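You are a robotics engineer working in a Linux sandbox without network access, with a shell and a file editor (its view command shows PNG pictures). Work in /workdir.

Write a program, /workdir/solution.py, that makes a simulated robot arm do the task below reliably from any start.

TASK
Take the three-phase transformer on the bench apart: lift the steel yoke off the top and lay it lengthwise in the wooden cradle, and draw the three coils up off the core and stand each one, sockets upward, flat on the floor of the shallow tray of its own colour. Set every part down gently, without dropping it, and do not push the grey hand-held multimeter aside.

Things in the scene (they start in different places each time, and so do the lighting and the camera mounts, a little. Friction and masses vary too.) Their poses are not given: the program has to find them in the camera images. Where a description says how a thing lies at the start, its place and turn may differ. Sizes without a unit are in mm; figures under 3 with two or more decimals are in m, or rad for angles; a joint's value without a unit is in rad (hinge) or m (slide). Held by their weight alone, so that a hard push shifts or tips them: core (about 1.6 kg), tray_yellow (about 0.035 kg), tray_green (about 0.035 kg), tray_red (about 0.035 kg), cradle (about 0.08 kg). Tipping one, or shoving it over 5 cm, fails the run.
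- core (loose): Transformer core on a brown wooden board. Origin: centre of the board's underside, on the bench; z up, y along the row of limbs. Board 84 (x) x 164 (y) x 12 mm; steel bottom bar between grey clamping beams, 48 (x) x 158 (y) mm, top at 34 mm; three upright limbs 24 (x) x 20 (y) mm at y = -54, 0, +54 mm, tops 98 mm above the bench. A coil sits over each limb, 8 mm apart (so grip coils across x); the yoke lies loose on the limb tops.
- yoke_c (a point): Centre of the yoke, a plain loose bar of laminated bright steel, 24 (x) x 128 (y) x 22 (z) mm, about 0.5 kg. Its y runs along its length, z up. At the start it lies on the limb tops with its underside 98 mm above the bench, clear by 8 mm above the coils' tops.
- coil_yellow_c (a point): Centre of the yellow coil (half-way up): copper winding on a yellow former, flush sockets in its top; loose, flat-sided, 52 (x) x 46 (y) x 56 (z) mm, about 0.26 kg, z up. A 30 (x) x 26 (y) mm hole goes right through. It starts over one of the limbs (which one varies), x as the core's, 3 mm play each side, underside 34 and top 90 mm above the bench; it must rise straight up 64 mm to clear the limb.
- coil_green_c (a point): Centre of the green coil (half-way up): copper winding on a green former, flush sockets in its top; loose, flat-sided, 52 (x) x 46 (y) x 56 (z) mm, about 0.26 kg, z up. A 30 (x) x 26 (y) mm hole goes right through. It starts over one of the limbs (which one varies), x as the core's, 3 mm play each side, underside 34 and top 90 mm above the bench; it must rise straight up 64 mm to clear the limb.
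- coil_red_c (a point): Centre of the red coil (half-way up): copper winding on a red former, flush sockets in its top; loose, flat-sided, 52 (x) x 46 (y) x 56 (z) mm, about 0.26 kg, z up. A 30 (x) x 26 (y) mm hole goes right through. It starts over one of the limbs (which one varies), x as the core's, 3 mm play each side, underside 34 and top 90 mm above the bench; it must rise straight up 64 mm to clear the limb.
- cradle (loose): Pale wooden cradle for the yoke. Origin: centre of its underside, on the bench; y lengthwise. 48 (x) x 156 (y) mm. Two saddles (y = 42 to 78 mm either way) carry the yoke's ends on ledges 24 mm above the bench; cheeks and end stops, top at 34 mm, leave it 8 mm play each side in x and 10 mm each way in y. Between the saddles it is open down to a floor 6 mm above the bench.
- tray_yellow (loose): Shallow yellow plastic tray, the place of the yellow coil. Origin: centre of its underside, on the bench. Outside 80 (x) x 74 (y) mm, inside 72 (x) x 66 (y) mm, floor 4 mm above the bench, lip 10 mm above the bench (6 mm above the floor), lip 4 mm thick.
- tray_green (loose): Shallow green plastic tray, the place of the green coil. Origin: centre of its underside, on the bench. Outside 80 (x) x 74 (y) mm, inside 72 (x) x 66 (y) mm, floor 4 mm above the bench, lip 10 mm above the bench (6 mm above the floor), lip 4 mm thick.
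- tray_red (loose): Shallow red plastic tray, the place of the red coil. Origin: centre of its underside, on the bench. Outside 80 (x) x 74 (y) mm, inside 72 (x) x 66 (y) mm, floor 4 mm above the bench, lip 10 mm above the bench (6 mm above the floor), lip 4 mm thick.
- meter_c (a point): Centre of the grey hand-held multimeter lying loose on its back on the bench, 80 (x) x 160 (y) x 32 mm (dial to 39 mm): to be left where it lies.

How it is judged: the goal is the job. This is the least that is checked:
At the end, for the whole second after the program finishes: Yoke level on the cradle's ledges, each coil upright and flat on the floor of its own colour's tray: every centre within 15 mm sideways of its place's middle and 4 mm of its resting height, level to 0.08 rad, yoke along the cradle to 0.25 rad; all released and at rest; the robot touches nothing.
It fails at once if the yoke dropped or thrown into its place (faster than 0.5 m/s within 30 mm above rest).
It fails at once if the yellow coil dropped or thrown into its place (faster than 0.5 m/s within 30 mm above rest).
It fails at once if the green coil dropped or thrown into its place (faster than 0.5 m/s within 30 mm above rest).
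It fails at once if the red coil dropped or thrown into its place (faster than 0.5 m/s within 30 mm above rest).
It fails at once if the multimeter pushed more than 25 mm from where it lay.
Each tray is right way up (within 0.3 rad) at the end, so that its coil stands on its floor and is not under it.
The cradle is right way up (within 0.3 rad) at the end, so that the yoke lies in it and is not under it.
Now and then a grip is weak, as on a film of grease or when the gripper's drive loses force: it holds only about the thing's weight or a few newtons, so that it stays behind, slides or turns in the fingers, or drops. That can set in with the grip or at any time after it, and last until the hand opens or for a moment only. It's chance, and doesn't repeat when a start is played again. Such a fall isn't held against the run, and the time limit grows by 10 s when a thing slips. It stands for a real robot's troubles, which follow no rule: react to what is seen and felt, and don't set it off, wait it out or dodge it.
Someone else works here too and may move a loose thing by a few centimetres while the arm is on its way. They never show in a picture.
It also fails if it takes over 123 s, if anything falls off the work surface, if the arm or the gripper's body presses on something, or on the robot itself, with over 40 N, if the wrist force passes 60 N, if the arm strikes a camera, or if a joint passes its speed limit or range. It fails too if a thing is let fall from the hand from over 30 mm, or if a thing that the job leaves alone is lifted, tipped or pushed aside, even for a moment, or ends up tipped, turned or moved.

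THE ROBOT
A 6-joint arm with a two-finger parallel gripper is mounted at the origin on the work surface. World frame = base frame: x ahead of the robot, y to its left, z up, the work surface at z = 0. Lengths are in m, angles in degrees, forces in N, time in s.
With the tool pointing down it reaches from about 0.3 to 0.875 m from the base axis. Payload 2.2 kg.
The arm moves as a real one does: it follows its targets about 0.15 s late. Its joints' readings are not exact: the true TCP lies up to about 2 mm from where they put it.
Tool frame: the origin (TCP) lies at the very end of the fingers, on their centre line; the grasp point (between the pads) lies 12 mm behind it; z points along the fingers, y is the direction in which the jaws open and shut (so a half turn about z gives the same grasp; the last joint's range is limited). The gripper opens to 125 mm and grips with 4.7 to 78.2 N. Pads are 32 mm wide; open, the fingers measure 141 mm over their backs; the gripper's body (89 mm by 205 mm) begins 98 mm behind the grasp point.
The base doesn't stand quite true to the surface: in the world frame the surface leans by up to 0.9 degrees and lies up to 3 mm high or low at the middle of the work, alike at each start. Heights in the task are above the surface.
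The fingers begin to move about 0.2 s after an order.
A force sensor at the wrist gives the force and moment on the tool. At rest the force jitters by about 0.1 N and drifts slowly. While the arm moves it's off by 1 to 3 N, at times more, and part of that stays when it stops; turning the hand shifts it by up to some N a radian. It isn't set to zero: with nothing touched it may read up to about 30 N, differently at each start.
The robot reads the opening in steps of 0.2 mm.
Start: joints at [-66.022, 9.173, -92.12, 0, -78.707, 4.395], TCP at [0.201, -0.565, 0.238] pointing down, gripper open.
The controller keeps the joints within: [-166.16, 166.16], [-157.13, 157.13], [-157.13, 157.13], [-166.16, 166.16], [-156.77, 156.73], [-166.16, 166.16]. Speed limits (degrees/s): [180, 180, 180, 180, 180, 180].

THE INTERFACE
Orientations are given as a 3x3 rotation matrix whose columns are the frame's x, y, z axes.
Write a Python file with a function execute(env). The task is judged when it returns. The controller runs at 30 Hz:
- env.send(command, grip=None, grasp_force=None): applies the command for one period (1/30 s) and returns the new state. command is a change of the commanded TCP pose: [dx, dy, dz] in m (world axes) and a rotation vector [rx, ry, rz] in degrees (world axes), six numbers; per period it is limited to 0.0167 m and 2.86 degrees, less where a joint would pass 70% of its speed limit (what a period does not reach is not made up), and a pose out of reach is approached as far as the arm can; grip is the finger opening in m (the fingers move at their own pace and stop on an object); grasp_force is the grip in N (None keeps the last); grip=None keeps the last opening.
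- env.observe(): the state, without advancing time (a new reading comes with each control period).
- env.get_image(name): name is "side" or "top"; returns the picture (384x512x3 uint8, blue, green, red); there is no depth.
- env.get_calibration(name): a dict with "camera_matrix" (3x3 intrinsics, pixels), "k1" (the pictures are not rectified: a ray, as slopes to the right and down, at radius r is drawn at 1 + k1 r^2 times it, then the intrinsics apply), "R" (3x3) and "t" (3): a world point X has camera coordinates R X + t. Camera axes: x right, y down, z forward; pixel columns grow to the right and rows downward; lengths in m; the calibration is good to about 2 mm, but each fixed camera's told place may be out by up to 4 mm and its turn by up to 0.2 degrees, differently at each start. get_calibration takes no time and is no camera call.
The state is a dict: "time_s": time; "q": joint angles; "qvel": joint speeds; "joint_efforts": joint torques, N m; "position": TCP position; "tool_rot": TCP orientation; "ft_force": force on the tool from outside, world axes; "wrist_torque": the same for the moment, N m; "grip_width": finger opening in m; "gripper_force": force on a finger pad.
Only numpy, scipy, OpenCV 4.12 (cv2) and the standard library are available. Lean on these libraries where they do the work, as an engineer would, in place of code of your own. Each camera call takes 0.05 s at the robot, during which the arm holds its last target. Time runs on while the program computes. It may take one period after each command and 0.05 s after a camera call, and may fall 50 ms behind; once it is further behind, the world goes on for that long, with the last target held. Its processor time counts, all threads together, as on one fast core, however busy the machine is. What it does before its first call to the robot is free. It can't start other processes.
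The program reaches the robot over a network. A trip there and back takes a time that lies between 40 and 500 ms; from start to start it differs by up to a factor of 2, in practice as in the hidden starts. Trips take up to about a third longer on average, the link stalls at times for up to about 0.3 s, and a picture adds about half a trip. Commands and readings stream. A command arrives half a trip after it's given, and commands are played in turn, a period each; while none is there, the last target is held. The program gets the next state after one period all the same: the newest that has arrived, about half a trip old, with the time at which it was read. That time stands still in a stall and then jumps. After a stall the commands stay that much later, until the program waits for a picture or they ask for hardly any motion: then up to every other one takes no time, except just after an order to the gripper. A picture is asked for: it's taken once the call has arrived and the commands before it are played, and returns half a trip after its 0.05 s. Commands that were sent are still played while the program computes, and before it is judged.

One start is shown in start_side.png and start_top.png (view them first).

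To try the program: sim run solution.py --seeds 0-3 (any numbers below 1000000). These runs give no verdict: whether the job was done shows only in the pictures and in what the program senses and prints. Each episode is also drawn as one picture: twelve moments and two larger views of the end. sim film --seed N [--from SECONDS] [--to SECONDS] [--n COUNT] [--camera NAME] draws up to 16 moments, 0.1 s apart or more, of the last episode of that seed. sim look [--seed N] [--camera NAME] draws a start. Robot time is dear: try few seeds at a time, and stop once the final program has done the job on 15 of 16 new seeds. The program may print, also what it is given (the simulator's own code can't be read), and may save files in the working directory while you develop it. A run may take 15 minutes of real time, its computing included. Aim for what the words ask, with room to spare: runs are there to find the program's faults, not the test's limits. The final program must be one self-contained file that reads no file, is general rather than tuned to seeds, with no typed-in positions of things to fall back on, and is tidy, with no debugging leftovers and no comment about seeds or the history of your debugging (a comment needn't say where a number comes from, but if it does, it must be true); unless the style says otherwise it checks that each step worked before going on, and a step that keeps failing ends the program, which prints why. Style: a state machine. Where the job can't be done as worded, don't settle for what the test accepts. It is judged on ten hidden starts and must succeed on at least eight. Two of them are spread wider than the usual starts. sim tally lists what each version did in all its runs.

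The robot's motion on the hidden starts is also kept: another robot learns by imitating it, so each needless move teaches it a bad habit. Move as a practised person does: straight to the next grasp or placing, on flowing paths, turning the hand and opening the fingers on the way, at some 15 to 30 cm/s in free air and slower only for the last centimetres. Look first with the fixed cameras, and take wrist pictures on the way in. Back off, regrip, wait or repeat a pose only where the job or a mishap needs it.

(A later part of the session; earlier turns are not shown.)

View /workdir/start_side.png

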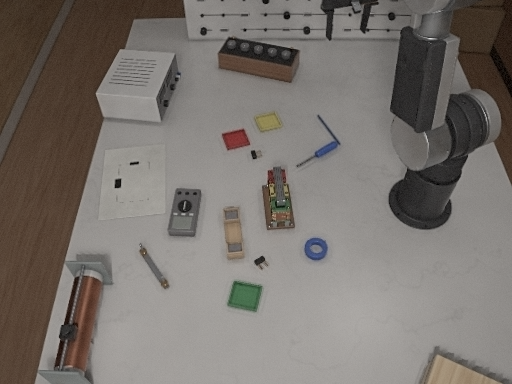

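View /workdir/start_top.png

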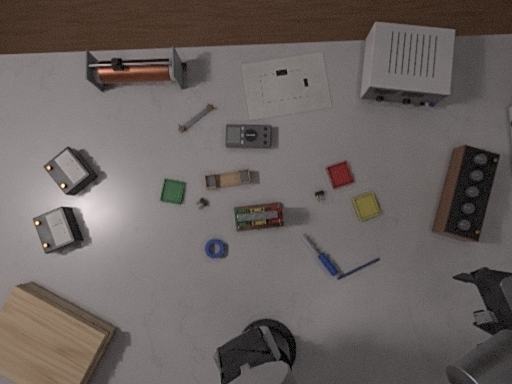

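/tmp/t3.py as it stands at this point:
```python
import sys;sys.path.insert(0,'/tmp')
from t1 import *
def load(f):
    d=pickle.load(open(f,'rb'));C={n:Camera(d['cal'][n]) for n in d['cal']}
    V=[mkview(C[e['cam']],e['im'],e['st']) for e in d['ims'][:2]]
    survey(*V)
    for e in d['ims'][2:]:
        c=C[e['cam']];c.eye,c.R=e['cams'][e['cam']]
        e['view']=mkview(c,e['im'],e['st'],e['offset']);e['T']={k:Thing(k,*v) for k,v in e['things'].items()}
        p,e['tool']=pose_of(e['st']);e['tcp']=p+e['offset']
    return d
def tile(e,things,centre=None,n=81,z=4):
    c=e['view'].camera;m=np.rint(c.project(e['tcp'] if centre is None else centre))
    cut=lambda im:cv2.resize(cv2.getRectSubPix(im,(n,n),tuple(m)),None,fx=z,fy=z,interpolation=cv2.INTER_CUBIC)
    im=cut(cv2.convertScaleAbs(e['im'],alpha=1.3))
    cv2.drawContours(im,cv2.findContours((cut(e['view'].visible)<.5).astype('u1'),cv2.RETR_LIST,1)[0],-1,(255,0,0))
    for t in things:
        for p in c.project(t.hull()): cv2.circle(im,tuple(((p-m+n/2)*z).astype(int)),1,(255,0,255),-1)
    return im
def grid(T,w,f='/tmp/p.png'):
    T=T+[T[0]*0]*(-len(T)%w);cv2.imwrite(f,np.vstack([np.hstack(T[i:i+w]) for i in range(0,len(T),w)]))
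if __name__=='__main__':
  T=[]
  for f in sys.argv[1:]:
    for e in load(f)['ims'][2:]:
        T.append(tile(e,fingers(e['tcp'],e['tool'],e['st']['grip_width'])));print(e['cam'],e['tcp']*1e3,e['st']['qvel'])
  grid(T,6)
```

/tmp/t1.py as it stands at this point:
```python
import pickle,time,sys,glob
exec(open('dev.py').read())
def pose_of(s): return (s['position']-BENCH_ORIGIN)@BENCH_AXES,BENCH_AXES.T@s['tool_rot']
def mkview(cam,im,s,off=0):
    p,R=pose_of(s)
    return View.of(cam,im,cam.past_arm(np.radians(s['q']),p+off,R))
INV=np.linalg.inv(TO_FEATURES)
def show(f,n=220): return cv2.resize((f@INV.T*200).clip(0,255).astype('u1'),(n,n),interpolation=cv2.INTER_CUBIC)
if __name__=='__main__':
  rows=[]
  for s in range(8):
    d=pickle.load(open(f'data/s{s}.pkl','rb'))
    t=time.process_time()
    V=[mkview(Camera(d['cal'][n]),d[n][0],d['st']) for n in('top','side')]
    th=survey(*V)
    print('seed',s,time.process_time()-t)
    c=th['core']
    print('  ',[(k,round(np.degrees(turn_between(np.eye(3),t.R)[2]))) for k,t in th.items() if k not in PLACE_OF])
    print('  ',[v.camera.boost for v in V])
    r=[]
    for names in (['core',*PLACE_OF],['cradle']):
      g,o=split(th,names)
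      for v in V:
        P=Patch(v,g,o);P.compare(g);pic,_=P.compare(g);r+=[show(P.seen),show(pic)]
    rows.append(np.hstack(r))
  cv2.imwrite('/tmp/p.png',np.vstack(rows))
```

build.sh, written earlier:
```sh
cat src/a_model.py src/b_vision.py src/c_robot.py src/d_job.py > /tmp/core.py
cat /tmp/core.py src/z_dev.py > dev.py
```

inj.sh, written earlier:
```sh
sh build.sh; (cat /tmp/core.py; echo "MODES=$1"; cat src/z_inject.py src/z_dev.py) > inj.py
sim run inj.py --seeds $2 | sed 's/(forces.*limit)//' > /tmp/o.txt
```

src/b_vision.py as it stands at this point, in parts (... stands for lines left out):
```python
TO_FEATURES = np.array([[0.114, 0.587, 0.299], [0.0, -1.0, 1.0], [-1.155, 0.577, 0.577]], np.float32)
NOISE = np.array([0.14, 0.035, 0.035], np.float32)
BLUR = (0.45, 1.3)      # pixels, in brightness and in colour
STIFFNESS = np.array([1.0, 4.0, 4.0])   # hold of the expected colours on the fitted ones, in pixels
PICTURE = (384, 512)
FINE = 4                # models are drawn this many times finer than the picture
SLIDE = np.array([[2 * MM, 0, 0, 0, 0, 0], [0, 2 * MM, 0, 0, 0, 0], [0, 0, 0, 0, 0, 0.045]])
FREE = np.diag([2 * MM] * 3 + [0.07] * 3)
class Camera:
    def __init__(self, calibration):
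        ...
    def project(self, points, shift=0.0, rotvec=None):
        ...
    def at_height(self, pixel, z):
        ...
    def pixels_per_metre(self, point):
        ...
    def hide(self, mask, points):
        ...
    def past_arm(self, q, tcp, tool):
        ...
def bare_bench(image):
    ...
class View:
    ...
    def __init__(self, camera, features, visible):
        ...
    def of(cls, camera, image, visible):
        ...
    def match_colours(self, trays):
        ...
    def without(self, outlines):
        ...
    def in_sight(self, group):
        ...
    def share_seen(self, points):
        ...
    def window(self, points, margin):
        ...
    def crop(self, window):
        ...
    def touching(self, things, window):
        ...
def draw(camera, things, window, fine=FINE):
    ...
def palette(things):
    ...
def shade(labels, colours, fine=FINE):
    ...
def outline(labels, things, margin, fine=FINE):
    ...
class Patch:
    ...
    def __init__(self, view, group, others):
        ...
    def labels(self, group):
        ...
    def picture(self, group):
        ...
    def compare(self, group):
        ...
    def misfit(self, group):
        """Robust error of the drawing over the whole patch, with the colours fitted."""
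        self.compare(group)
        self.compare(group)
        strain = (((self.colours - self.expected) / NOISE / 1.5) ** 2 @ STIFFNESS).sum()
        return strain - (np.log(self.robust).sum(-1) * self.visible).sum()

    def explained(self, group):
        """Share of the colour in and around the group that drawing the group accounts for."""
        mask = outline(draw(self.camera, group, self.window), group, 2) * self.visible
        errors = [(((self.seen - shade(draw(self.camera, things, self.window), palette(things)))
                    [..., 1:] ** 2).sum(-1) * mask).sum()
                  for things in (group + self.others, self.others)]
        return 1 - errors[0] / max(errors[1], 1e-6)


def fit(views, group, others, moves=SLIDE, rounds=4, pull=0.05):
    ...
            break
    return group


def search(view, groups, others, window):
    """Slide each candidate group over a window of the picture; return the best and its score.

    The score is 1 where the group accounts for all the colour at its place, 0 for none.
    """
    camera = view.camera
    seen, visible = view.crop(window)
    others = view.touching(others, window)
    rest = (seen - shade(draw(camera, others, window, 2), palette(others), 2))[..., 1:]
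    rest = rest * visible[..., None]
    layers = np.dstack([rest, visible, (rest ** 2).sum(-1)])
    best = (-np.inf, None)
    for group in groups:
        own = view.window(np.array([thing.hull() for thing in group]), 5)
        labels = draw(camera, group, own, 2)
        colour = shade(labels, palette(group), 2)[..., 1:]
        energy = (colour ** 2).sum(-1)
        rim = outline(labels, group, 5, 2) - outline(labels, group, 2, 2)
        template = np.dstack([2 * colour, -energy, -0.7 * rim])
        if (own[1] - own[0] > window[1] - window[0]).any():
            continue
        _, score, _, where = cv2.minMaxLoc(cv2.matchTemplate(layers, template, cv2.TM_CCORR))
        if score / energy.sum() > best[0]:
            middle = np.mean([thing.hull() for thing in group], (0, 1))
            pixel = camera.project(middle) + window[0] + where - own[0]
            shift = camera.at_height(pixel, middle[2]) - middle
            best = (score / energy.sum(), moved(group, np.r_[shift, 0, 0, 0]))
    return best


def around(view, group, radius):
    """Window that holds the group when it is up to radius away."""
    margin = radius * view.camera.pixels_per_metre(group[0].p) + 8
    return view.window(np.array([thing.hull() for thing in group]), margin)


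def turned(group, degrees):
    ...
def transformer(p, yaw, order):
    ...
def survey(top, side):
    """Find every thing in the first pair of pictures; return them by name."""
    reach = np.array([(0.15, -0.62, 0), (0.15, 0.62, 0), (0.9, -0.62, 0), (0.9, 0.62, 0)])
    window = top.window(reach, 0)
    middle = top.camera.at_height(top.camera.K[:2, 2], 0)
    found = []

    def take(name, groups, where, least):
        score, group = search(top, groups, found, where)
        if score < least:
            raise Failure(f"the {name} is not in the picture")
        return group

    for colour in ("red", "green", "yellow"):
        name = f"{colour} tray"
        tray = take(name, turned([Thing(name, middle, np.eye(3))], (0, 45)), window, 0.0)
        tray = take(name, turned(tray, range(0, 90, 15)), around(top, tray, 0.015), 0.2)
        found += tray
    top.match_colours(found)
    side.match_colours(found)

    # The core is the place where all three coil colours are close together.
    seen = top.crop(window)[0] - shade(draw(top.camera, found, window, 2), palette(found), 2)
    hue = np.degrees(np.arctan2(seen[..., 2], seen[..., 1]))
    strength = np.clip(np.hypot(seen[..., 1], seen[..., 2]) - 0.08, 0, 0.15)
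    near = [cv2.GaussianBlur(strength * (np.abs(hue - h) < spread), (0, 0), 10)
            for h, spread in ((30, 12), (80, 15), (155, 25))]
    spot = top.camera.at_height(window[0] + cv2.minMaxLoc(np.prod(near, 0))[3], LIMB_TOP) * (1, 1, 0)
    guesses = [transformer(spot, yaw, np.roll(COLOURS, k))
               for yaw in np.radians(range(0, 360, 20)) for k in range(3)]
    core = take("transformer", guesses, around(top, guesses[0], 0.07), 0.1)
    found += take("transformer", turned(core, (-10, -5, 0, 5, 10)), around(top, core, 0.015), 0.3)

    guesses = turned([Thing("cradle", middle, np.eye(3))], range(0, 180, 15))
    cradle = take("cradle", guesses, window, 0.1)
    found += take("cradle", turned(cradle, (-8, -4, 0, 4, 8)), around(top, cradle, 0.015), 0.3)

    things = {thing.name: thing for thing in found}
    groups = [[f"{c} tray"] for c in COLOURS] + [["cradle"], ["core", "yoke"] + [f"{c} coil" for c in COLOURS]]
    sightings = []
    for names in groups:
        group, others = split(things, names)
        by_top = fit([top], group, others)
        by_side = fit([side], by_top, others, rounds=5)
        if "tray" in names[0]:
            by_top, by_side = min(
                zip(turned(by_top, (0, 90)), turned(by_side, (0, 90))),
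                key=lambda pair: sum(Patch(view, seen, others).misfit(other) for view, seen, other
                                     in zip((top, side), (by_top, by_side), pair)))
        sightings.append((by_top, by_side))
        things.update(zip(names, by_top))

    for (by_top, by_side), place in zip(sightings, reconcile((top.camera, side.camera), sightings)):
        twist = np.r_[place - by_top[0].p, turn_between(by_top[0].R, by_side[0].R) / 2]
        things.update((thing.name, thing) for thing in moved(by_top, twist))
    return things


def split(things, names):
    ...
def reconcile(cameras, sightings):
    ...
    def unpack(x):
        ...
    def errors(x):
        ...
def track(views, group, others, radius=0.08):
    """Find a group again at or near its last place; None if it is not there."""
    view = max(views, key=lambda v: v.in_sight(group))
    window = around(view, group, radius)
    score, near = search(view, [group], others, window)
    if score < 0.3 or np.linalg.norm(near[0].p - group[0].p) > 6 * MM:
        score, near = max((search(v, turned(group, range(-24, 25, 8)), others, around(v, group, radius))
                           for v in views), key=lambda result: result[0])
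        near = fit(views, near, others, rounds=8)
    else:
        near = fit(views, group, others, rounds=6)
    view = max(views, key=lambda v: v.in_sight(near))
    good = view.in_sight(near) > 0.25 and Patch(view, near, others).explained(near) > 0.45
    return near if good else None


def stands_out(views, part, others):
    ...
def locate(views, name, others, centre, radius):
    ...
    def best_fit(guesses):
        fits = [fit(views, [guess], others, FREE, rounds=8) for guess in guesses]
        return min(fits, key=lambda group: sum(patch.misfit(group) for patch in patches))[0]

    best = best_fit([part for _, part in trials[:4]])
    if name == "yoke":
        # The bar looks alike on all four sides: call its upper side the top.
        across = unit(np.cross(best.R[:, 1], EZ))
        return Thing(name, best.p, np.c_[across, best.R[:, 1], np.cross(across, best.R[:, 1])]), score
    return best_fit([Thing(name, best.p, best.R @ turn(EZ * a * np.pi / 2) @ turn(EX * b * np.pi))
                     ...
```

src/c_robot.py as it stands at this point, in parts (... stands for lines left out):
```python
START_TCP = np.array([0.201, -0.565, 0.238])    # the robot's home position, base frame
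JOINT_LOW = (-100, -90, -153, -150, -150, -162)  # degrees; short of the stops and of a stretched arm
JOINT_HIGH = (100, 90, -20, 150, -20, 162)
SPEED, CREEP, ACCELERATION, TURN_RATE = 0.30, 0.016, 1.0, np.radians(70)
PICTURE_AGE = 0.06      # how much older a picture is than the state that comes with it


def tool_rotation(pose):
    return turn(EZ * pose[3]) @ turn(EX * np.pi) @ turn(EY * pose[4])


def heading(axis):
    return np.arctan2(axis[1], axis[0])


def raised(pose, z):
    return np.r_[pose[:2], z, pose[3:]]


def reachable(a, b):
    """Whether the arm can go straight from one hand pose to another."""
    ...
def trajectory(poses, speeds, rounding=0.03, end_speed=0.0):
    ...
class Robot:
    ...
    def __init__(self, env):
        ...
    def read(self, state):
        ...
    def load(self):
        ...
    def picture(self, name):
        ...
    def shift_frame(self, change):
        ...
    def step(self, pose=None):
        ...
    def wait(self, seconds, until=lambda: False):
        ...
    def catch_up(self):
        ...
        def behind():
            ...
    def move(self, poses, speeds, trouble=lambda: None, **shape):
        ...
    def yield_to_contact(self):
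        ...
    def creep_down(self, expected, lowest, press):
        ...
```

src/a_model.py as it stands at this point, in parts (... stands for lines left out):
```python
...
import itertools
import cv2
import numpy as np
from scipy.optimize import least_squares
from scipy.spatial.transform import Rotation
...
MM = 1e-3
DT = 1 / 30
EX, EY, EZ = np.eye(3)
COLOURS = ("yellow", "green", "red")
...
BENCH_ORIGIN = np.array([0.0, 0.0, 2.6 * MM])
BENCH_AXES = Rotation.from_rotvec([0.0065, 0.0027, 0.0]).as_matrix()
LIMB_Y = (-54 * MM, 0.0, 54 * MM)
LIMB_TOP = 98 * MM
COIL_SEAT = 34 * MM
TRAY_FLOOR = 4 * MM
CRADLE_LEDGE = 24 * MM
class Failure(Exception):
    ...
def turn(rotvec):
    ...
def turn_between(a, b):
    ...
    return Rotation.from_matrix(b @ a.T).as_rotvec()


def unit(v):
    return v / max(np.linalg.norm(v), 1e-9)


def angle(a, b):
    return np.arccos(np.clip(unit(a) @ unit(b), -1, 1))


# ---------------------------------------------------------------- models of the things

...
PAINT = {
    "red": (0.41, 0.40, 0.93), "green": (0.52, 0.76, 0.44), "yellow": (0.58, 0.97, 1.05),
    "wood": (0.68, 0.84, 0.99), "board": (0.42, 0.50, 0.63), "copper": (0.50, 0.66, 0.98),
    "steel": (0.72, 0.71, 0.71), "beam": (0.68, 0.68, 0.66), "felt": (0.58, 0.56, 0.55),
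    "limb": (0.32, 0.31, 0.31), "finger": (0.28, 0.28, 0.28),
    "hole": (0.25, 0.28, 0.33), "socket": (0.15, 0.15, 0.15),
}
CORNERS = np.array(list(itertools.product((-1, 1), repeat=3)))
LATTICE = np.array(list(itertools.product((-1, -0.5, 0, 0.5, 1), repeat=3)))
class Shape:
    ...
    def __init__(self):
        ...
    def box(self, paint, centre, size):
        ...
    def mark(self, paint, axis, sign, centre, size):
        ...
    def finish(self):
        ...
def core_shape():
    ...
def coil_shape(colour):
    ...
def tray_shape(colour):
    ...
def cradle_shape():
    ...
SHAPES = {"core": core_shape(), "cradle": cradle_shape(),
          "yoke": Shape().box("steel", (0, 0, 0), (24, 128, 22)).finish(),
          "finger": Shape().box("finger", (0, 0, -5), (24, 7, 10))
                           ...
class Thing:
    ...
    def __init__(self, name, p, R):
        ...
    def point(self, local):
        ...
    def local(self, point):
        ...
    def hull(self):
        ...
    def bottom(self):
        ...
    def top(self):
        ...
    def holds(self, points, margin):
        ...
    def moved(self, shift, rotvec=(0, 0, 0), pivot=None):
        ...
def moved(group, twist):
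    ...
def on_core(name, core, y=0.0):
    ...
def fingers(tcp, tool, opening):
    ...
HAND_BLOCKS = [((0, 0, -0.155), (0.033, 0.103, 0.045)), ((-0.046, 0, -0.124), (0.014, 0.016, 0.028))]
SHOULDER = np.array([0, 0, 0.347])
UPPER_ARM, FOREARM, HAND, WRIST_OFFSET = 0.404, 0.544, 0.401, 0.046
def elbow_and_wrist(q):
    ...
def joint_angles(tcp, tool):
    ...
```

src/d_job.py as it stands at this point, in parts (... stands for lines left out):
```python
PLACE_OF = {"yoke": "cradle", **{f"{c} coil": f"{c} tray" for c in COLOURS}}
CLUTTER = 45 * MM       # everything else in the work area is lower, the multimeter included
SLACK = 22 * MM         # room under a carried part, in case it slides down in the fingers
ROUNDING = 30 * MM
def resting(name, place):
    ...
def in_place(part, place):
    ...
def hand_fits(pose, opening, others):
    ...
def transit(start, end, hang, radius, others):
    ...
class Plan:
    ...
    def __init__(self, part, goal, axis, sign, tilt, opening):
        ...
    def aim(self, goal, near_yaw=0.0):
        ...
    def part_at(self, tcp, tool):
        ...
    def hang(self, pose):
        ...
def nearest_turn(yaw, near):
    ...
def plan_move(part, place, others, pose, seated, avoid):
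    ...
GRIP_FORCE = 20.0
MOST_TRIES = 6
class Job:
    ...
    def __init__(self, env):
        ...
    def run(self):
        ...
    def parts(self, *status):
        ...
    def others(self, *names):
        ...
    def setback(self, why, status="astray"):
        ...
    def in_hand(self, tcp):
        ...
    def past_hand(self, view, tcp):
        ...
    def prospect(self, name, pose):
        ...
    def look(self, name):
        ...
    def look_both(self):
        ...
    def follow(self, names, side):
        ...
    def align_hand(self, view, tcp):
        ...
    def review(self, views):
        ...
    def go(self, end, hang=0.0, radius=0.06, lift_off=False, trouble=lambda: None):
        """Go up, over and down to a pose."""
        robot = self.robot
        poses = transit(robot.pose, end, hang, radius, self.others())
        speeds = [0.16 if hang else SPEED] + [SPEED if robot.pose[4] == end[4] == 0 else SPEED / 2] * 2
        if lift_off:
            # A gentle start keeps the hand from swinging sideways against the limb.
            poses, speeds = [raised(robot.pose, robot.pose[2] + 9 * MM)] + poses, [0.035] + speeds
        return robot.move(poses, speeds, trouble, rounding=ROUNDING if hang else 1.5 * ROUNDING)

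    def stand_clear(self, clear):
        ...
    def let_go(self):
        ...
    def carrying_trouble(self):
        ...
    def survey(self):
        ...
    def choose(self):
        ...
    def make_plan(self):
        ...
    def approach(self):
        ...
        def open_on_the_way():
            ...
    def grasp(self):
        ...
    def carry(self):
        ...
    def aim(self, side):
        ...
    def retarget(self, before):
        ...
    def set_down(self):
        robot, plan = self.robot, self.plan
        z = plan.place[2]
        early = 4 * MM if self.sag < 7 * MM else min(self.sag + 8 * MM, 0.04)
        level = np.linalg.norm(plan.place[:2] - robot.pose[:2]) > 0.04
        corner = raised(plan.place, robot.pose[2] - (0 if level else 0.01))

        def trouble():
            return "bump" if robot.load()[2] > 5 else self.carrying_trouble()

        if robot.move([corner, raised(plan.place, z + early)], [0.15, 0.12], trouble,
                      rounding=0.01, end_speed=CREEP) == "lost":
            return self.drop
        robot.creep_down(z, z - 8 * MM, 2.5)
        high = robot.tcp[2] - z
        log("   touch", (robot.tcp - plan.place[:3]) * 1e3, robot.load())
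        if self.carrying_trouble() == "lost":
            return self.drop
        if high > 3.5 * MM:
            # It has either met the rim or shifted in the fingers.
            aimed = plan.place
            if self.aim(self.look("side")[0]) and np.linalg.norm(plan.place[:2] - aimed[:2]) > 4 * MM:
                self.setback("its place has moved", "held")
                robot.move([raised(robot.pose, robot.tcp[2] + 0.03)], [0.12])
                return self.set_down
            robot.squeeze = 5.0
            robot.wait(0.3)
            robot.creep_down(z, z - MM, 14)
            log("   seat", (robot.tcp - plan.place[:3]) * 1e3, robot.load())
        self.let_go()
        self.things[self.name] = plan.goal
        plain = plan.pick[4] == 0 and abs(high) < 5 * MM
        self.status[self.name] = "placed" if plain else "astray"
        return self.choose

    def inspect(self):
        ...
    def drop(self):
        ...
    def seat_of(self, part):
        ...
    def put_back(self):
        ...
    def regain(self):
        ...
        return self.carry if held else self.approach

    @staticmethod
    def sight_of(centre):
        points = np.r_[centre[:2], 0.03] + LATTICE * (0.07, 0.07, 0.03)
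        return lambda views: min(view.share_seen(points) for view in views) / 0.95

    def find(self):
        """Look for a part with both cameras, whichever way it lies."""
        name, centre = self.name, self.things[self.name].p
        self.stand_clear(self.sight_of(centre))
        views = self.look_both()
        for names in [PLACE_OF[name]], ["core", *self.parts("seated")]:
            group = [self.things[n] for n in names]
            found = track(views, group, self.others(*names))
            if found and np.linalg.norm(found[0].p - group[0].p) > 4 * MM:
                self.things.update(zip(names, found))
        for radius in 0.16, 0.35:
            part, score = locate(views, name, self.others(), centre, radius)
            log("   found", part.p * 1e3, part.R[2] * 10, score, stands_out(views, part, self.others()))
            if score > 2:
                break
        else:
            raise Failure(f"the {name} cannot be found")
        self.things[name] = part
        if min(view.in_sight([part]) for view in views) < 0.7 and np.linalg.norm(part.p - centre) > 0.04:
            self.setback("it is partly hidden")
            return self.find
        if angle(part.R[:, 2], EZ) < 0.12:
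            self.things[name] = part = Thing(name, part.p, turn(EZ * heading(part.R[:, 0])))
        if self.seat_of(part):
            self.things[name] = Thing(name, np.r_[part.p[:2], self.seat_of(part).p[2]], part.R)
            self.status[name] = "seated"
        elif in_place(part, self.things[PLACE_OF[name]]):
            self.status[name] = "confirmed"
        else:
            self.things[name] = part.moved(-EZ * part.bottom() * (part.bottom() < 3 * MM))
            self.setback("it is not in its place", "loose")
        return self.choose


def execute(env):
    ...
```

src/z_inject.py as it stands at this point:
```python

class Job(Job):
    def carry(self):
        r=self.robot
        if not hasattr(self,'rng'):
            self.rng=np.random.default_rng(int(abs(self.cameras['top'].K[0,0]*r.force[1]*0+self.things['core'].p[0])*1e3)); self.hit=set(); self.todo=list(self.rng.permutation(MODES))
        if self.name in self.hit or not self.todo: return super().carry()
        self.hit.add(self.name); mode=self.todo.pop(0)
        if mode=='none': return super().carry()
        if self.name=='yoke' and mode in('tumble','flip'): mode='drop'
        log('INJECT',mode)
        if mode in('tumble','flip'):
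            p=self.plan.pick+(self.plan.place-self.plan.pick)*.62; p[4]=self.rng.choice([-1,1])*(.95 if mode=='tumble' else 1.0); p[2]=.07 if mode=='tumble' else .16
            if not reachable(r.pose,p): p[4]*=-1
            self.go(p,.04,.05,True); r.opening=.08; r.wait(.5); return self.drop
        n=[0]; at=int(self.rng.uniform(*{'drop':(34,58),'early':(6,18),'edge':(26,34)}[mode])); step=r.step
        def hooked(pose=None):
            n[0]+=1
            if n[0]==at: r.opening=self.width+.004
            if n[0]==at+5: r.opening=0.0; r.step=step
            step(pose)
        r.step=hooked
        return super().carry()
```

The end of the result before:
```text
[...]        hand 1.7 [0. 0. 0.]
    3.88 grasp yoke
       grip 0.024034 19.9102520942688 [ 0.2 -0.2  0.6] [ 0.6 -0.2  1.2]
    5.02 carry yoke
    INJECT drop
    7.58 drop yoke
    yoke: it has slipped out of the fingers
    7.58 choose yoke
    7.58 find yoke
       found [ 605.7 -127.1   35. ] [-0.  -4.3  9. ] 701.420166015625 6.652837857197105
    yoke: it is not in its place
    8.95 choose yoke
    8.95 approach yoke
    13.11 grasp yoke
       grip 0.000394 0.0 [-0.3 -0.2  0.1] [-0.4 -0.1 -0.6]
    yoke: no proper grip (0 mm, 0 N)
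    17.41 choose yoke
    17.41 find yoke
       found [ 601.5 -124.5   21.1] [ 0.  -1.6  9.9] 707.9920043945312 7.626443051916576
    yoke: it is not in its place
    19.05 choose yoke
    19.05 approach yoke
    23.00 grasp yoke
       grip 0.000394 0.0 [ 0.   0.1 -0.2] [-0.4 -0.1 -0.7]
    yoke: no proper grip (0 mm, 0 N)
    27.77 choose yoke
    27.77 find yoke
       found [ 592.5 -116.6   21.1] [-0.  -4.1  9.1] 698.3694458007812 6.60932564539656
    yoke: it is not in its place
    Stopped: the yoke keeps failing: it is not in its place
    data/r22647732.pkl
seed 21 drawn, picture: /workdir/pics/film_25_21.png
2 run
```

```bash
cd /workdir; python3 - <<'E'
import pickle,cv2,numpy as np
a=pickle.load(open('data/r22621715.pkl','rb'))['ims'];b=pickle.load(open('data/r22647732.pkl','rb'))['ims']
print([e['cam'] for e in b])
cv2.imwrite('/tmp/p.png',cv2.resize(np.vstack([np.hstack([a[0]['im'],a[1]['im']]),np.hstack([b[3]['im'],b[4]['im']])]),None,fx=1.7,fy=1.7))
E
```

View /tmp/p.png

```text
['top', 'side', 'side', 'top', 'side', 'side', 'top', 'side', 'side', 'top', 'side']
```

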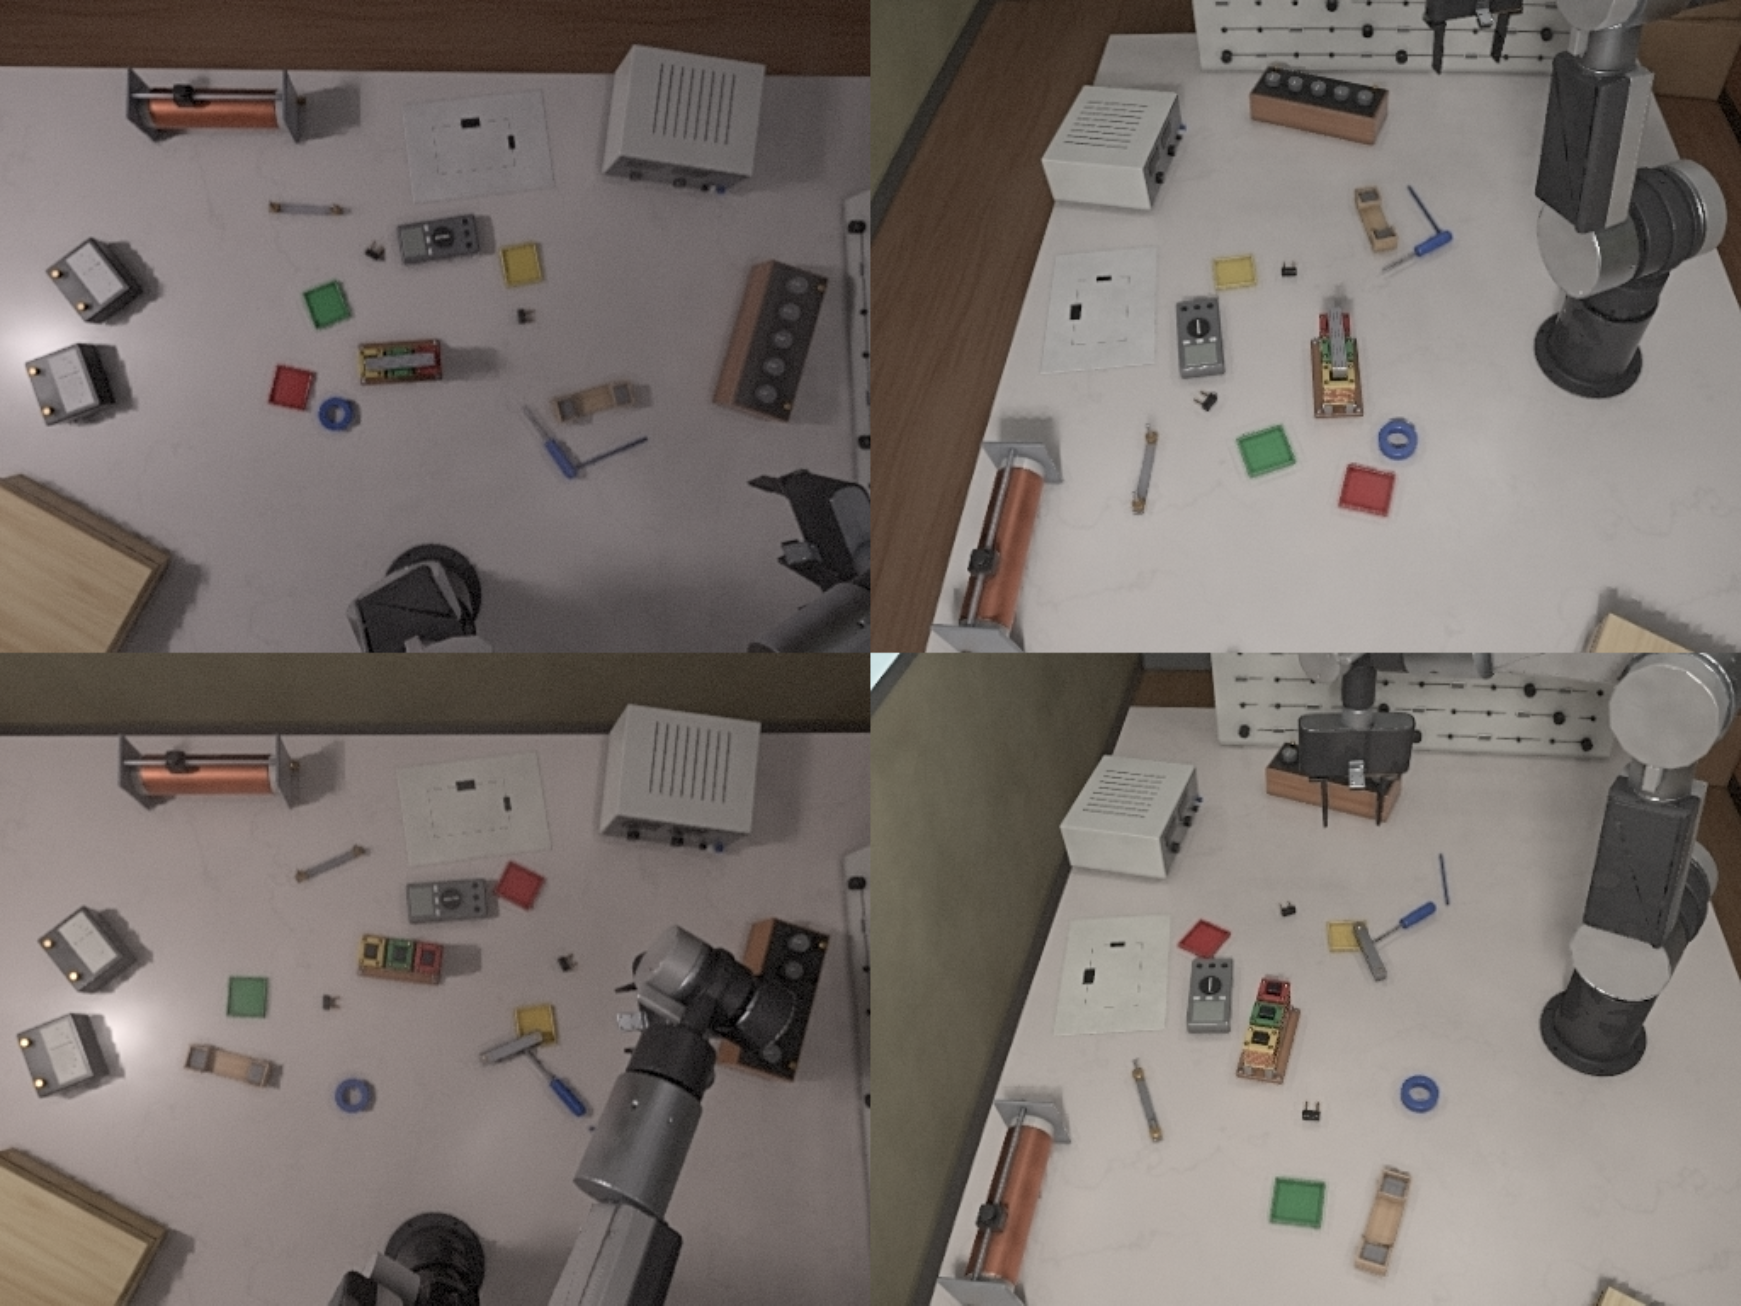

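```bash
cd /workdir; mkdir -p looks; time (for s in $(seq 100 219); do f=$(sim look --seed $s --camera top | sed 's/.*: //'); mv $f looks/top_$s.png; done); ls looks | wc -l
```

```text
120

real	3m34.087s
user	0m3.555s
sys	0m0.983s
```

```bash
cd /workdir; python3 - <<'E'
s=open('src/b_vision.py').read()
a=s.index("    layers = np.dstack([rest, visible");b=s.index("    return best\n")
s=s[:a]+'''    strength = (rest ** 2).sum(-1)
    best = (-np.inf, None)
    for group in groups:
        own = view.window(np.array([thing.hull() for thing in group]), 5)
        if (own[1] - own[0] > window[1] - window[0]).any():
            continue
        labels = draw(camera, group, own, 2)
        colour = np.ascontiguousarray(shade(labels, palette(group), 2)[..., 1:])
        energy = (colour ** 2).sum(-1)
        match = cv2.matchTemplate(rest, colour, cv2.TM_CCORR)
        present = cv2.matchTemplate(strength, outline(labels, group, 5, 2), cv2.TM_CCORR)
        shown = cv2.matchTemplate(visible, energy, cv2.TM_CCORR) if visible.min() == 0 else energy.sum()
        shown = np.maximum(shown, 0.2 * energy.sum())
        likeness = np.maximum(match, 0) ** 2 / (shown * np.maximum(present, 0.25 * shown) + 1e-9)
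        _, score, _, where = cv2.minMaxLoc(likeness * (shown / energy.sum()) ** 0.3)
        if score > best[0]:
            middle = np.mean([thing.hull() for thing in group], (0, 1))
            pixel = camera.project(middle) + window[0] + where - own[0]
            shift = camera.at_height(pixel, middle[2]) - middle
            best = (score, moved(group, np.r_[shift, 0, 0, 0]))
'''+s[b:]
s=s.replace("The score is 1 where the group accounts for all the colour at its place, 0 for none.","The score is the squared correlation of the colours in and around the group: at best 1.")
s=s.replace('''        if score < least:''','''        trace(name, score, group, where, groups, found)
        if score < least:''')
open('src/b_vision.py','w').write(s)
open('src/z_dev.py','a').write('def trace(*a): pass\n')
E
sh build.sh; cat > /tmp/t9.py <<'E'
import sys;sys.path.insert(0,'/tmp')
from t3 import *
import t1
d=pickle.load(open('data/s0.pkl','rb'))
ims={f[10:13]:cv2.imread(f) for f in sorted(glob.glob('looks/top*'))}
for k,f in (('020','r22621715'),('021','r22647732')): ims[k]=pickle.load(open(f'data/{f}.pkl','rb'))['ims'][0]['im']
R={};T=[]
class Stop(Exception):pass
def trace(name,score,group,where,groups,found):
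    n=name+('2' if name in cur else '')
    alt=0
    if n==name and name!='transformer':
        f=v.features.copy();m=np.ones(PICTURE,'f4');v.camera.hide(m,group[0].point(group[0].shape.hull*1.3));f[...,1:]*=m[...,None]
        alt=search(View(v.camera,f,v.visible),groups,found,where)[0]
    if n=='transformer':
        o=[tuple(t.name for t in g) for g in groups];alt=search(v,[g for g,x in zip(groups,o) if x!=tuple(t.name for t in group)],found,where)[0]
    cur[n]=(score,alt,group)
    if n=='cradle2': raise Stop
t1.trace=trace
for k,im in ims.items():
    cur={};v=mkview(Camera(d['cal']['top']),im,d['st']);w=View(v.camera,v.features.copy(),v.visible);w.match_colours=lambda t:0
    try: survey(v,w)
    except Stop: pass
    except Failure as e: print(k,e)
    R[k]=cur;im=im.copy()
    for n,(s,a,g) in cur.items():
        if n[-1]=='2':
            for t in g:
                if t.name!='yoke': cv2.polylines(im,[np.rint(v.camera.project(t.hull()[[1,3,7,5]])).astype('i4')],True,tuple(255*(np.array(PAINT.get(t.name.split()[0],(1,0,0)))>.7)*1.),1)
    T.append(im[100:290,100:440])
np.set_printoptions(precision=2)
for n in R['100']:
    A=np.array([(r[n][0],r[n][1],r[n][0]-r[n][1],int(k)) for k,r in R.items() if n in r]);i=np.argsort(A[:,2])[:4]
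    print(n,'med',np.median(A[:,:2],0),'max alt',A[:,1].max().round(2),*A[i])
    if n[-1]=='2':
        P=np.array([r[n][2][0].p for r in R.values() if n in r]);print('    ',P.min(0),P.max(0),np.hypot(*P.T[:2]).min(),np.hypot(*P.T[:2]).max())
grid(T[-42:],6)
E
OMP_NUM_THREADS=1 python3 /tmp/t9.py
```

View /tmp/p.png

```text
red tray med [0.95 0.47] max alt 0.68 [  0.97   0.68   0.28 210.  ] [  0.9   0.6   0.3 126. ] [  0.94   0.62   0.32 162.  ] [  0.94   0.62   0.32 111.  ]
red tray2 med [0.97 0.  ] max alt 0.0 [  0.95   0.     0.95 178.  ] [  0.95   0.     0.95 122.  ] [  0.95   0.     0.95 161.  ] [  0.95   0.     0.95 107.  ]
     [ 0.32 -0.47 -0.  ] [0.71 0.43 0.  ] 0.4131854553573447 0.7437137798141266
green tray med [0.95 0.06] max alt 0.43 [  0.89   0.43   0.46 151.  ] [  0.95   0.43   0.52 177.  ] [  0.96   0.39   0.57 158.  ] [  0.96   0.33   0.64 171.  ]
green tray2 med [0.96 0.  ] max alt 0.0 [  0.92   0.     0.92 184.  ] [  0.92   0.     0.92 138.  ] [  0.93   0.     0.93 214.  ] [  0.93   0.     0.93 151.  ]
     [ 0.32 -0.46 -0.  ] [ 0.7   0.42 -0.  ] 0.40852924750675523 0.7296203277128274
yellow tray med [0.94 0.62] max alt 0.72 [  0.94   0.72   0.22 155.  ] [  0.93   0.69   0.24 159.  ] [  0.94   0.69   0.24 109.  ] [  0.91   0.66   0.25 117.  ]
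yellow tray2 med [0.97 0.  ] max alt 0.0 [  0.93   0.     0.93 168.  ] [  0.93   0.     0.93 215.  ] [  0.94   0.     0.94 126.  ] [  0.94   0.     0.94 113.  ]
     [ 0.32 -0.44 -0.  ] [ 0.71  0.41 -0.  ] 0.42747207601435244 0.744563083457916
transformer med [0.81 0.57] max alt 0.66 [  0.63   0.58   0.06 161.  ] [  0.64   0.59   0.06 190.  ] [  0.67   0.54   0.13 159.  ] [  0.69   0.56   0.13 191.  ]
transformer2 med [0.87 0.  ] max alt 0.0 [  0.77   0.     0.77 107.  ] [  0.78   0.     0.78 212.  ] [  0.79   0.     0.79 173.  ] [  0.8   0.    0.8 183. ]
     [ 0.42 -0.16 -0.  ] [0.64 0.16 0.  ] 0.42262220433015624 0.6436696306700233
cradle med [0.92 0.4 ] max alt 0.63 [  0.91   0.63   0.28 173.  ] [  0.88   0.59   0.28 183.  ] [  0.87   0.58   0.29 181.  ] [  0.89   0.59   0.29 138.  ]
cradle2 med [0.94 0.  ] max alt 0.0 [  0.92   0.     0.92 155.  ] [  0.92   0.     0.92 173.  ] [  0.92   0.     0.92 161.  ] [  0.92   0.     0.92 129.  ]
     [ 0.31 -0.43 -0.  ] [ 0.7   0.44 -0.  ] 0.41079929773868795 0.7295362554718685
```

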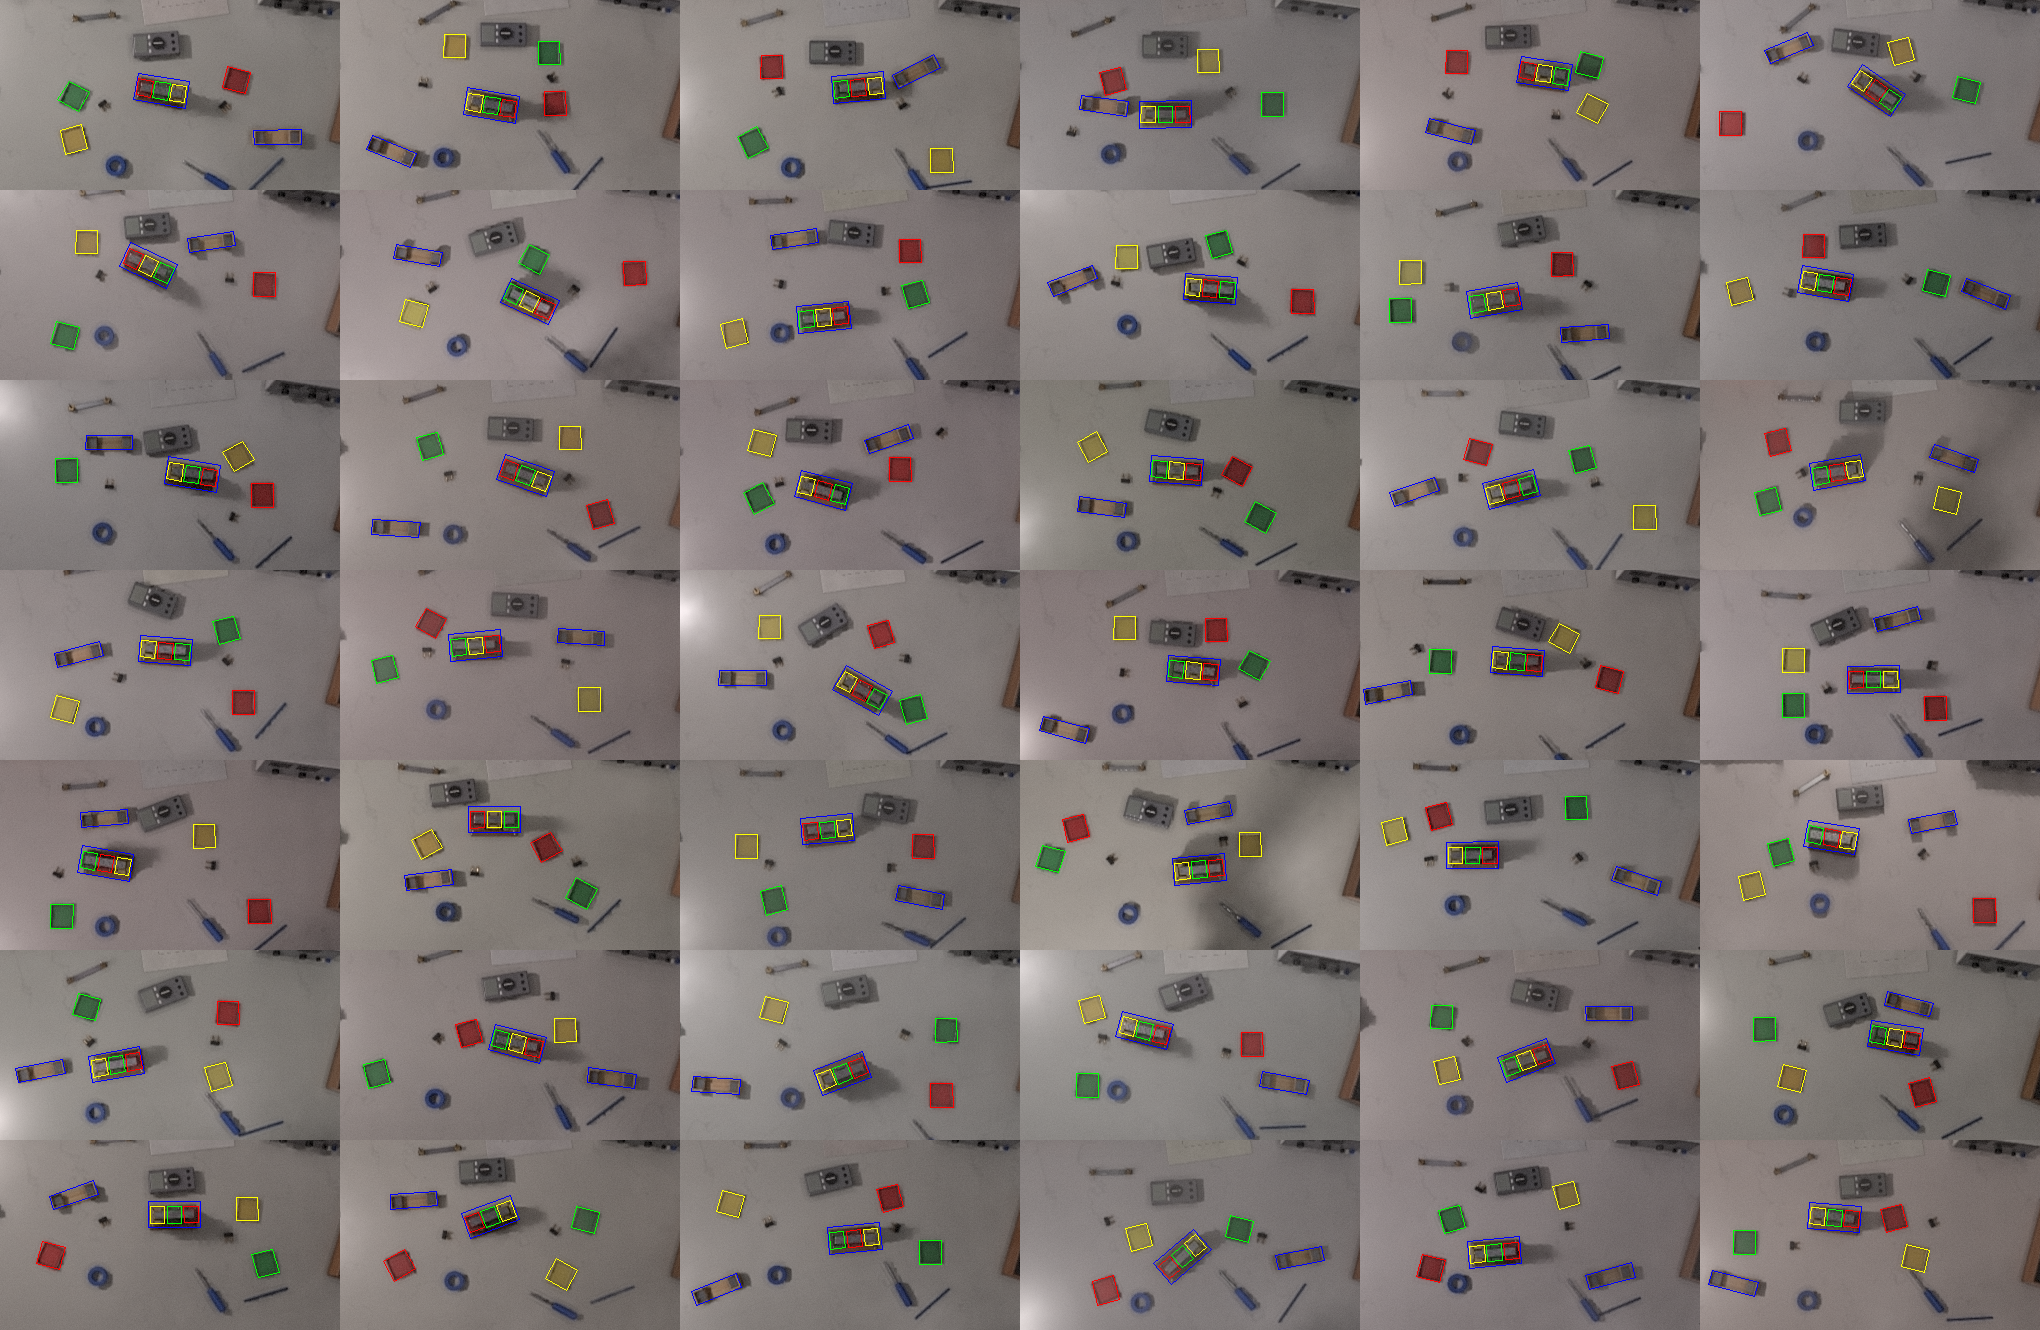

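```bash
cd /workdir; python3 - <<'E'
s=open('src/b_vision.py').read()
s=s.replace("        trace(name, score, group, where, groups, found)\n","")
s=s.replace('''def take(name, groups, where, least):''','''def take(name, groups, where, least=0.0):''')
s=s.replace("(0, 45)), window, 0.0)","(0, 45)), window)").replace("around(top, tray, 0.015), 0.2)","around(top, tray, 0.015), 0.7)")
s=s.replace('''around(top, guesses[0], 0.07), 0.1)
    found += take("transformer", turned(core, (-10, -5, 0, 5, 10)), around(top, core, 0.015), 0.3)
''','''around(top, guesses[0], 0.07))
    guesses = [transformer(core[0].p, heading(core[0].R[:, 0]) + yaw, order)
               for yaw in np.radians((-7, 0, 7)) for order in itertools.permutations(COLOURS)]
    found += take("transformer", guesses, around(top, core, 0.015), 0.55)
''')
s=s.replace('guesses, window, 0.1)','guesses, window)').replace("around(top, cradle, 0.015), 0.3)","around(top, cradle, 0.015), 0.65)")
a=s.index("\n    def explained");b=s.index("\n\ndef fit(")
s=s[:a]+s[b:]
s=s.replace("if score < 0.3 or np","if score < 0.6 or np")
s=s.replace('''    good = view.in_sight(near) > 0.25 and Patch(view, near, others).explained(near) > 0.45
    return near if good else None''','''    score = search(view, [near], others, around(view, near, 0))[0]
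    log("      track", near[0].name, round(score, 2), round(view.in_sight(near), 2))
    return near if score > 0.5 and view.in_sight(near) > 0.25 else None''')
s=s.replace("view.camera.pixels_per_metre(group[0].p) + 8","view.camera.pixels_per_metre(group[0].p) + 6")
open('src/b_vision.py','w').write(s)
s=open('src/c_robot.py').read()
s=s.replace("def heading(axis):\n    return np.arctan2(axis[1], axis[0])\n\n\n","")
s=s.replace("def raised(","def leaning(*poses):\n    return any(abs(pose[4]) > 0.01 for pose in poses)\n\n\ndef raised(")
open('src/c_robot.py','w').write(s)
s=open('src/a_model.py').read()
s=s.replace("def angle(","def heading(axis):\n    return np.arctan2(axis[1], axis[0])\n\n\ndef angle(")
open('src/a_model.py','w').write(s)
s=open('src/d_job.py').read()
s=s.replace("[SPEED if robot.pose[4] == end[4] == 0 else SPEED / 2]","[0.6 * SPEED if leaning(robot.pose, end) else SPEED]").replace("plan.pick[4] == 0 and","not leaning(plan.pick) and")
open('src/d_job.py','w').write(s)
s=open('src/z_inject.py').read()
s=s.replace("if n[0]==at+5:","if n[0]==at+3:").replace("self.width+.004","self.width+.003")
s+='''    def find(self):
        if not COLLECT: return super().find()
        try: super().find()
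        except Failure as e: log(e)
        self.status[self.name]='confirmed'; return self.choose
'''
open('src/z_inject.py','w').write(s)
E
sed -i '/def trace/d' src/z_dev.py; mv data/r*.pkl old/; sh inj.sh "['drop','tumble','flip','edge'];COLLECT=1" 20-23; grep -vE "choose|approach|grasp|follow|hand |grip " /tmp/o.txt
```

```text
seed 20: ran (35.25 s, 4.95 s of it while the program computed)
  peaks : {'wrist_N': 6.07, 'joint_speed': 0.37}; upsets: ['cradle was moved 26 mm at 1.5 s']
  printed:
    0.00 survey None
          track core 0.93 0.96
    4.78 carry yoke
    INJECT edge
    6.34 drop yoke
    yoke: it has slipped out of the fingers
    6.34 find yoke
          track cradle 0.94 1.0
          track core 0.92 1.0
       found [ 325.3 -114.7   18.1] [-0.   0.1 10. ] 42.857208251953125 0.1857751632642451
    yoke: it is not in its place
          track core 0.92 0.94
    11.94 carry green coil
    INJECT flip
    15.28 drop green coil
    green coil: it has slipped out of the fingers
    15.28 find green coil
          track green tray 0.0 1.0
          track core 0.91 1.0
       found [584.9 235.9  38.6] [ 1.8 -0.9  9.8] 254.98882293701172 4.652533860776649
    green coil: it is not in its place
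          track core 0.93 0.99
    20.05 carry red coil
    INJECT tumble
    23.82 drop red coil
    red coil: it has slipped out of the fingers
    23.82 find red coil
          track red tray 0.96 1.0
          track core 0.89 1.0
       found [421.9 188.6  23.9] [-10.    0.1   0.6] 612.0285186767578 4.688952065922777
    red coil: it is not in its place
          track core 0.87 0.81
    29.67 carry yellow coil
    INJECT drop
    31.66 drop yellow coil
    yellow coil: it has slipped out of the fingers
    31.66 find yellow coil
          track yellow tray 0.99 1.0
          track core 0.85 1.0
       found [572.9  47.2  27.3] [  0.    0.6 -10. ] 144.16814422607422 1.7091965903227855
    yellow coil: it is not in its place
    DONE {'yoke': 'confirmed', 'yellow coil': 'confirmed', 'green coil': 'confirmed', 'red coil': 'confirmed'}
    data/r23025014.pkl
seed 21: ran (34.85 s, 4.98 s of it while the program computed)
  peaks : {'wrist_N': 6.67, 'joint_speed': 0.39}
  printed:
    0.00 survey None
          track core 0.9 0.97
    4.86 carry yoke
    INJECT drop
    7.37 drop yoke
    yoke: it has slipped out of the fingers
    7.37 find yoke
          track cradle 0.22 1.0
          track core 0.91 1.0
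       found [381.6 377.7  40.8] [0.  2.9 9.6] 200.51371002197266 3.2253794225935195
    yoke: it is not in its place
          track core 0.91 1.0
    13.78 carry red coil
    INJECT drop
          track red tray 0.89 0.79
       sag 1.2 [ 0.  0. -0.]
    15.97 set_down red coil
    16.21 drop red coil
    red coil: it has slipped out of the fingers
    16.21 find red coil
          track red tray 0.96 1.0
          track core 0.9 1.0
       found [ 613.5 -135.1   41.3] [-1.2 -2.3  9.6] 150.4085922241211 2.587405283344405
    red coil: it is not in its place
          track core 0.92 0.96
    21.73 carry green coil
    INJECT flip
    25.06 drop green coil
    green coil: it has slipped out of the fingers
    25.06 find green coil
          track green tray 0.96 1.0
          track core 0.92 1.0
       found [559.6 266.7  25.7] [-0.8 -9.8 -1.7] 368.23382568359375 3.094058411199354
    green coil: it is not in its place
          track core 0.91 0.81
    29.83 carry yellow coil
    INJECT edge
    31.41 drop yellow coil
    yellow coil: it has slipped out of the fingers
    31.41 find yellow coil
          track yellow tray 0.99 1.0
          track core 0.31 1.0
       found [601.7 114.2  62.8] [ 0.1 -0.5 10. ] 24.297256469726562 3.092514517563457
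    DONE {'yoke': 'confirmed', 'yellow coil': 'confirmed', 'green coil': 'confirmed', 'red coil': 'confirmed'}
    data/r23032708.pkl
seed 22: ran (34.43 s, 4.89 s of it while the program computed)
  peaks : {'wrist_N': 7.75, 'joint_speed': 0.35}
  printed:
    0.00 survey None
          track core 0.88 0.99
    4.52 carry yoke
    INJECT drop
          track cradle 0.69 0.57
       sag 31.4 [ 0.   0.  -9.3]
    6.84 set_down yoke
    7.07 drop yoke
    yoke: it has slipped out of the fingers
    7.07 find yoke
          track cradle 0.37 1.0
          track core 0.92 1.0
       found [ 543.  -295.3   42.6] [ 0.  -1.2  9.9] 110.75254821777344 2.389840906459533
    yoke: it is not in its place
          track core 0.9 0.8
    13.69 carry yellow coil
    INJECT tumble
    17.12 drop yellow coil
    yellow coil: it has slipped out of the fingers
    17.12 find yellow coil
          track yellow tray 0.92 1.0
          track core 0.88 1.0
       found [575.8 159.1  24. ] [-0.6  9.9  1.1] 404.05120849609375 4.023842381446563
    yellow coil: it is not in its place
          track core 0.88 1.0
    22.18 carry green coil
    INJECT edge
    23.79 drop green coil
    green coil: it has slipped out of the fingers
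    23.79 find green coil
          track green tray 0.96 1.0
          track core 0.76 1.0
       found [ 608.1 -119.4   61.6] [ 0.1  0.9 10. ] 35.74491882324219 1.7947386125103022
    green coil: it is not in its place
          track core 0.6 0.97
    28.77 carry red coil
    INJECT drop
    30.67 drop red coil
    red coil: it has slipped out of the fingers
    30.67 find red coil
          track red tray 0.99 1.0
          track core 0.34 1.0
       found [395.6 -56.7  21.1] [-0.7 10.  -0.1] 481.0361022949219 4.286644917675199
    red coil: it is not in its place
    DONE {'yoke': 'confirmed', 'yellow coil': 'confirmed', 'green coil': 'confirmed', 'red coil': 'confirmed'}
    data/r23029745.pkl
seed 23: ran (37.29 s, 5.25 s of it while the program computed)
  peaks : {'wrist_N': 6.08, 'joint_speed': 0.4}; upsets: ['cradle was moved 27 mm at 6.2 s']
  printed:
    0.00 survey None
          track core 0.87 0.9
    4.64 carry yoke
    INJECT drop
    7.06 drop yoke
    yoke: it has slipped out of the fingers
    7.06 find yoke
          track cradle 0.94 1.0
          track core 0.92 1.0
       found [463.  217.7  36. ] [0.  3.7 9.3] 137.39322662353516 3.515311364575547
    yoke: it is partly hidden
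          track core 0.92 0.99
    14.61 carry red coil
    INJECT edge
    16.13 drop red coil
    red coil: it has slipped out of the fingers
    16.13 find red coil
          track red tray 0.98 1.0
          track core 0.63 1.0
       found [540.5 -87.7  61.9] [-0.  -0.8 10. ] 98.09648132324219 3.699063151371994
          track core 0.73 0.95
    21.04 carry green coil
    INJECT flip
    24.43 drop green coil
    green coil: it has slipped out of the fingers
    24.43 find green coil
          track green tray 0.93 1.0
          track core 0.67 1.0
       found [513.   27.6  30.6] [ -0.1   0.5 -10. ] 234.67506408691406 2.8605700067656694
    green coil: it is not in its place
          track core 0.8 0.81
    29.48 carry yellow coil
    INJECT tumble
    33.28 drop yellow coil
    yellow coil: it has slipped out of the fingers
    33.28 find yellow coil
          track yellow tray 0.97 1.0
          track core 0.6 1.0
       found [ 607.6 -231.3   25.5] [-0.9  9.9  0.6] 399.8011779785156 4.126249022376627
    yellow coil: it is not in its place
    DONE {'yoke': 'confirmed', 'yellow coil': 'confirmed', 'green coil': 'confirmed', 'red coil': 'confirmed'}
    data/r23026284.pkl
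seed 20 drawn, picture: /workdir/pics/film_29_20.png
seed 21 drawn, picture: /workdir/pics/film_29_21.png
seed 22 drawn, picture: /workdir/pics/film_29_22.png
seed 23 drawn, picture: /workdir/pics/film_29_23.png
4 run
```

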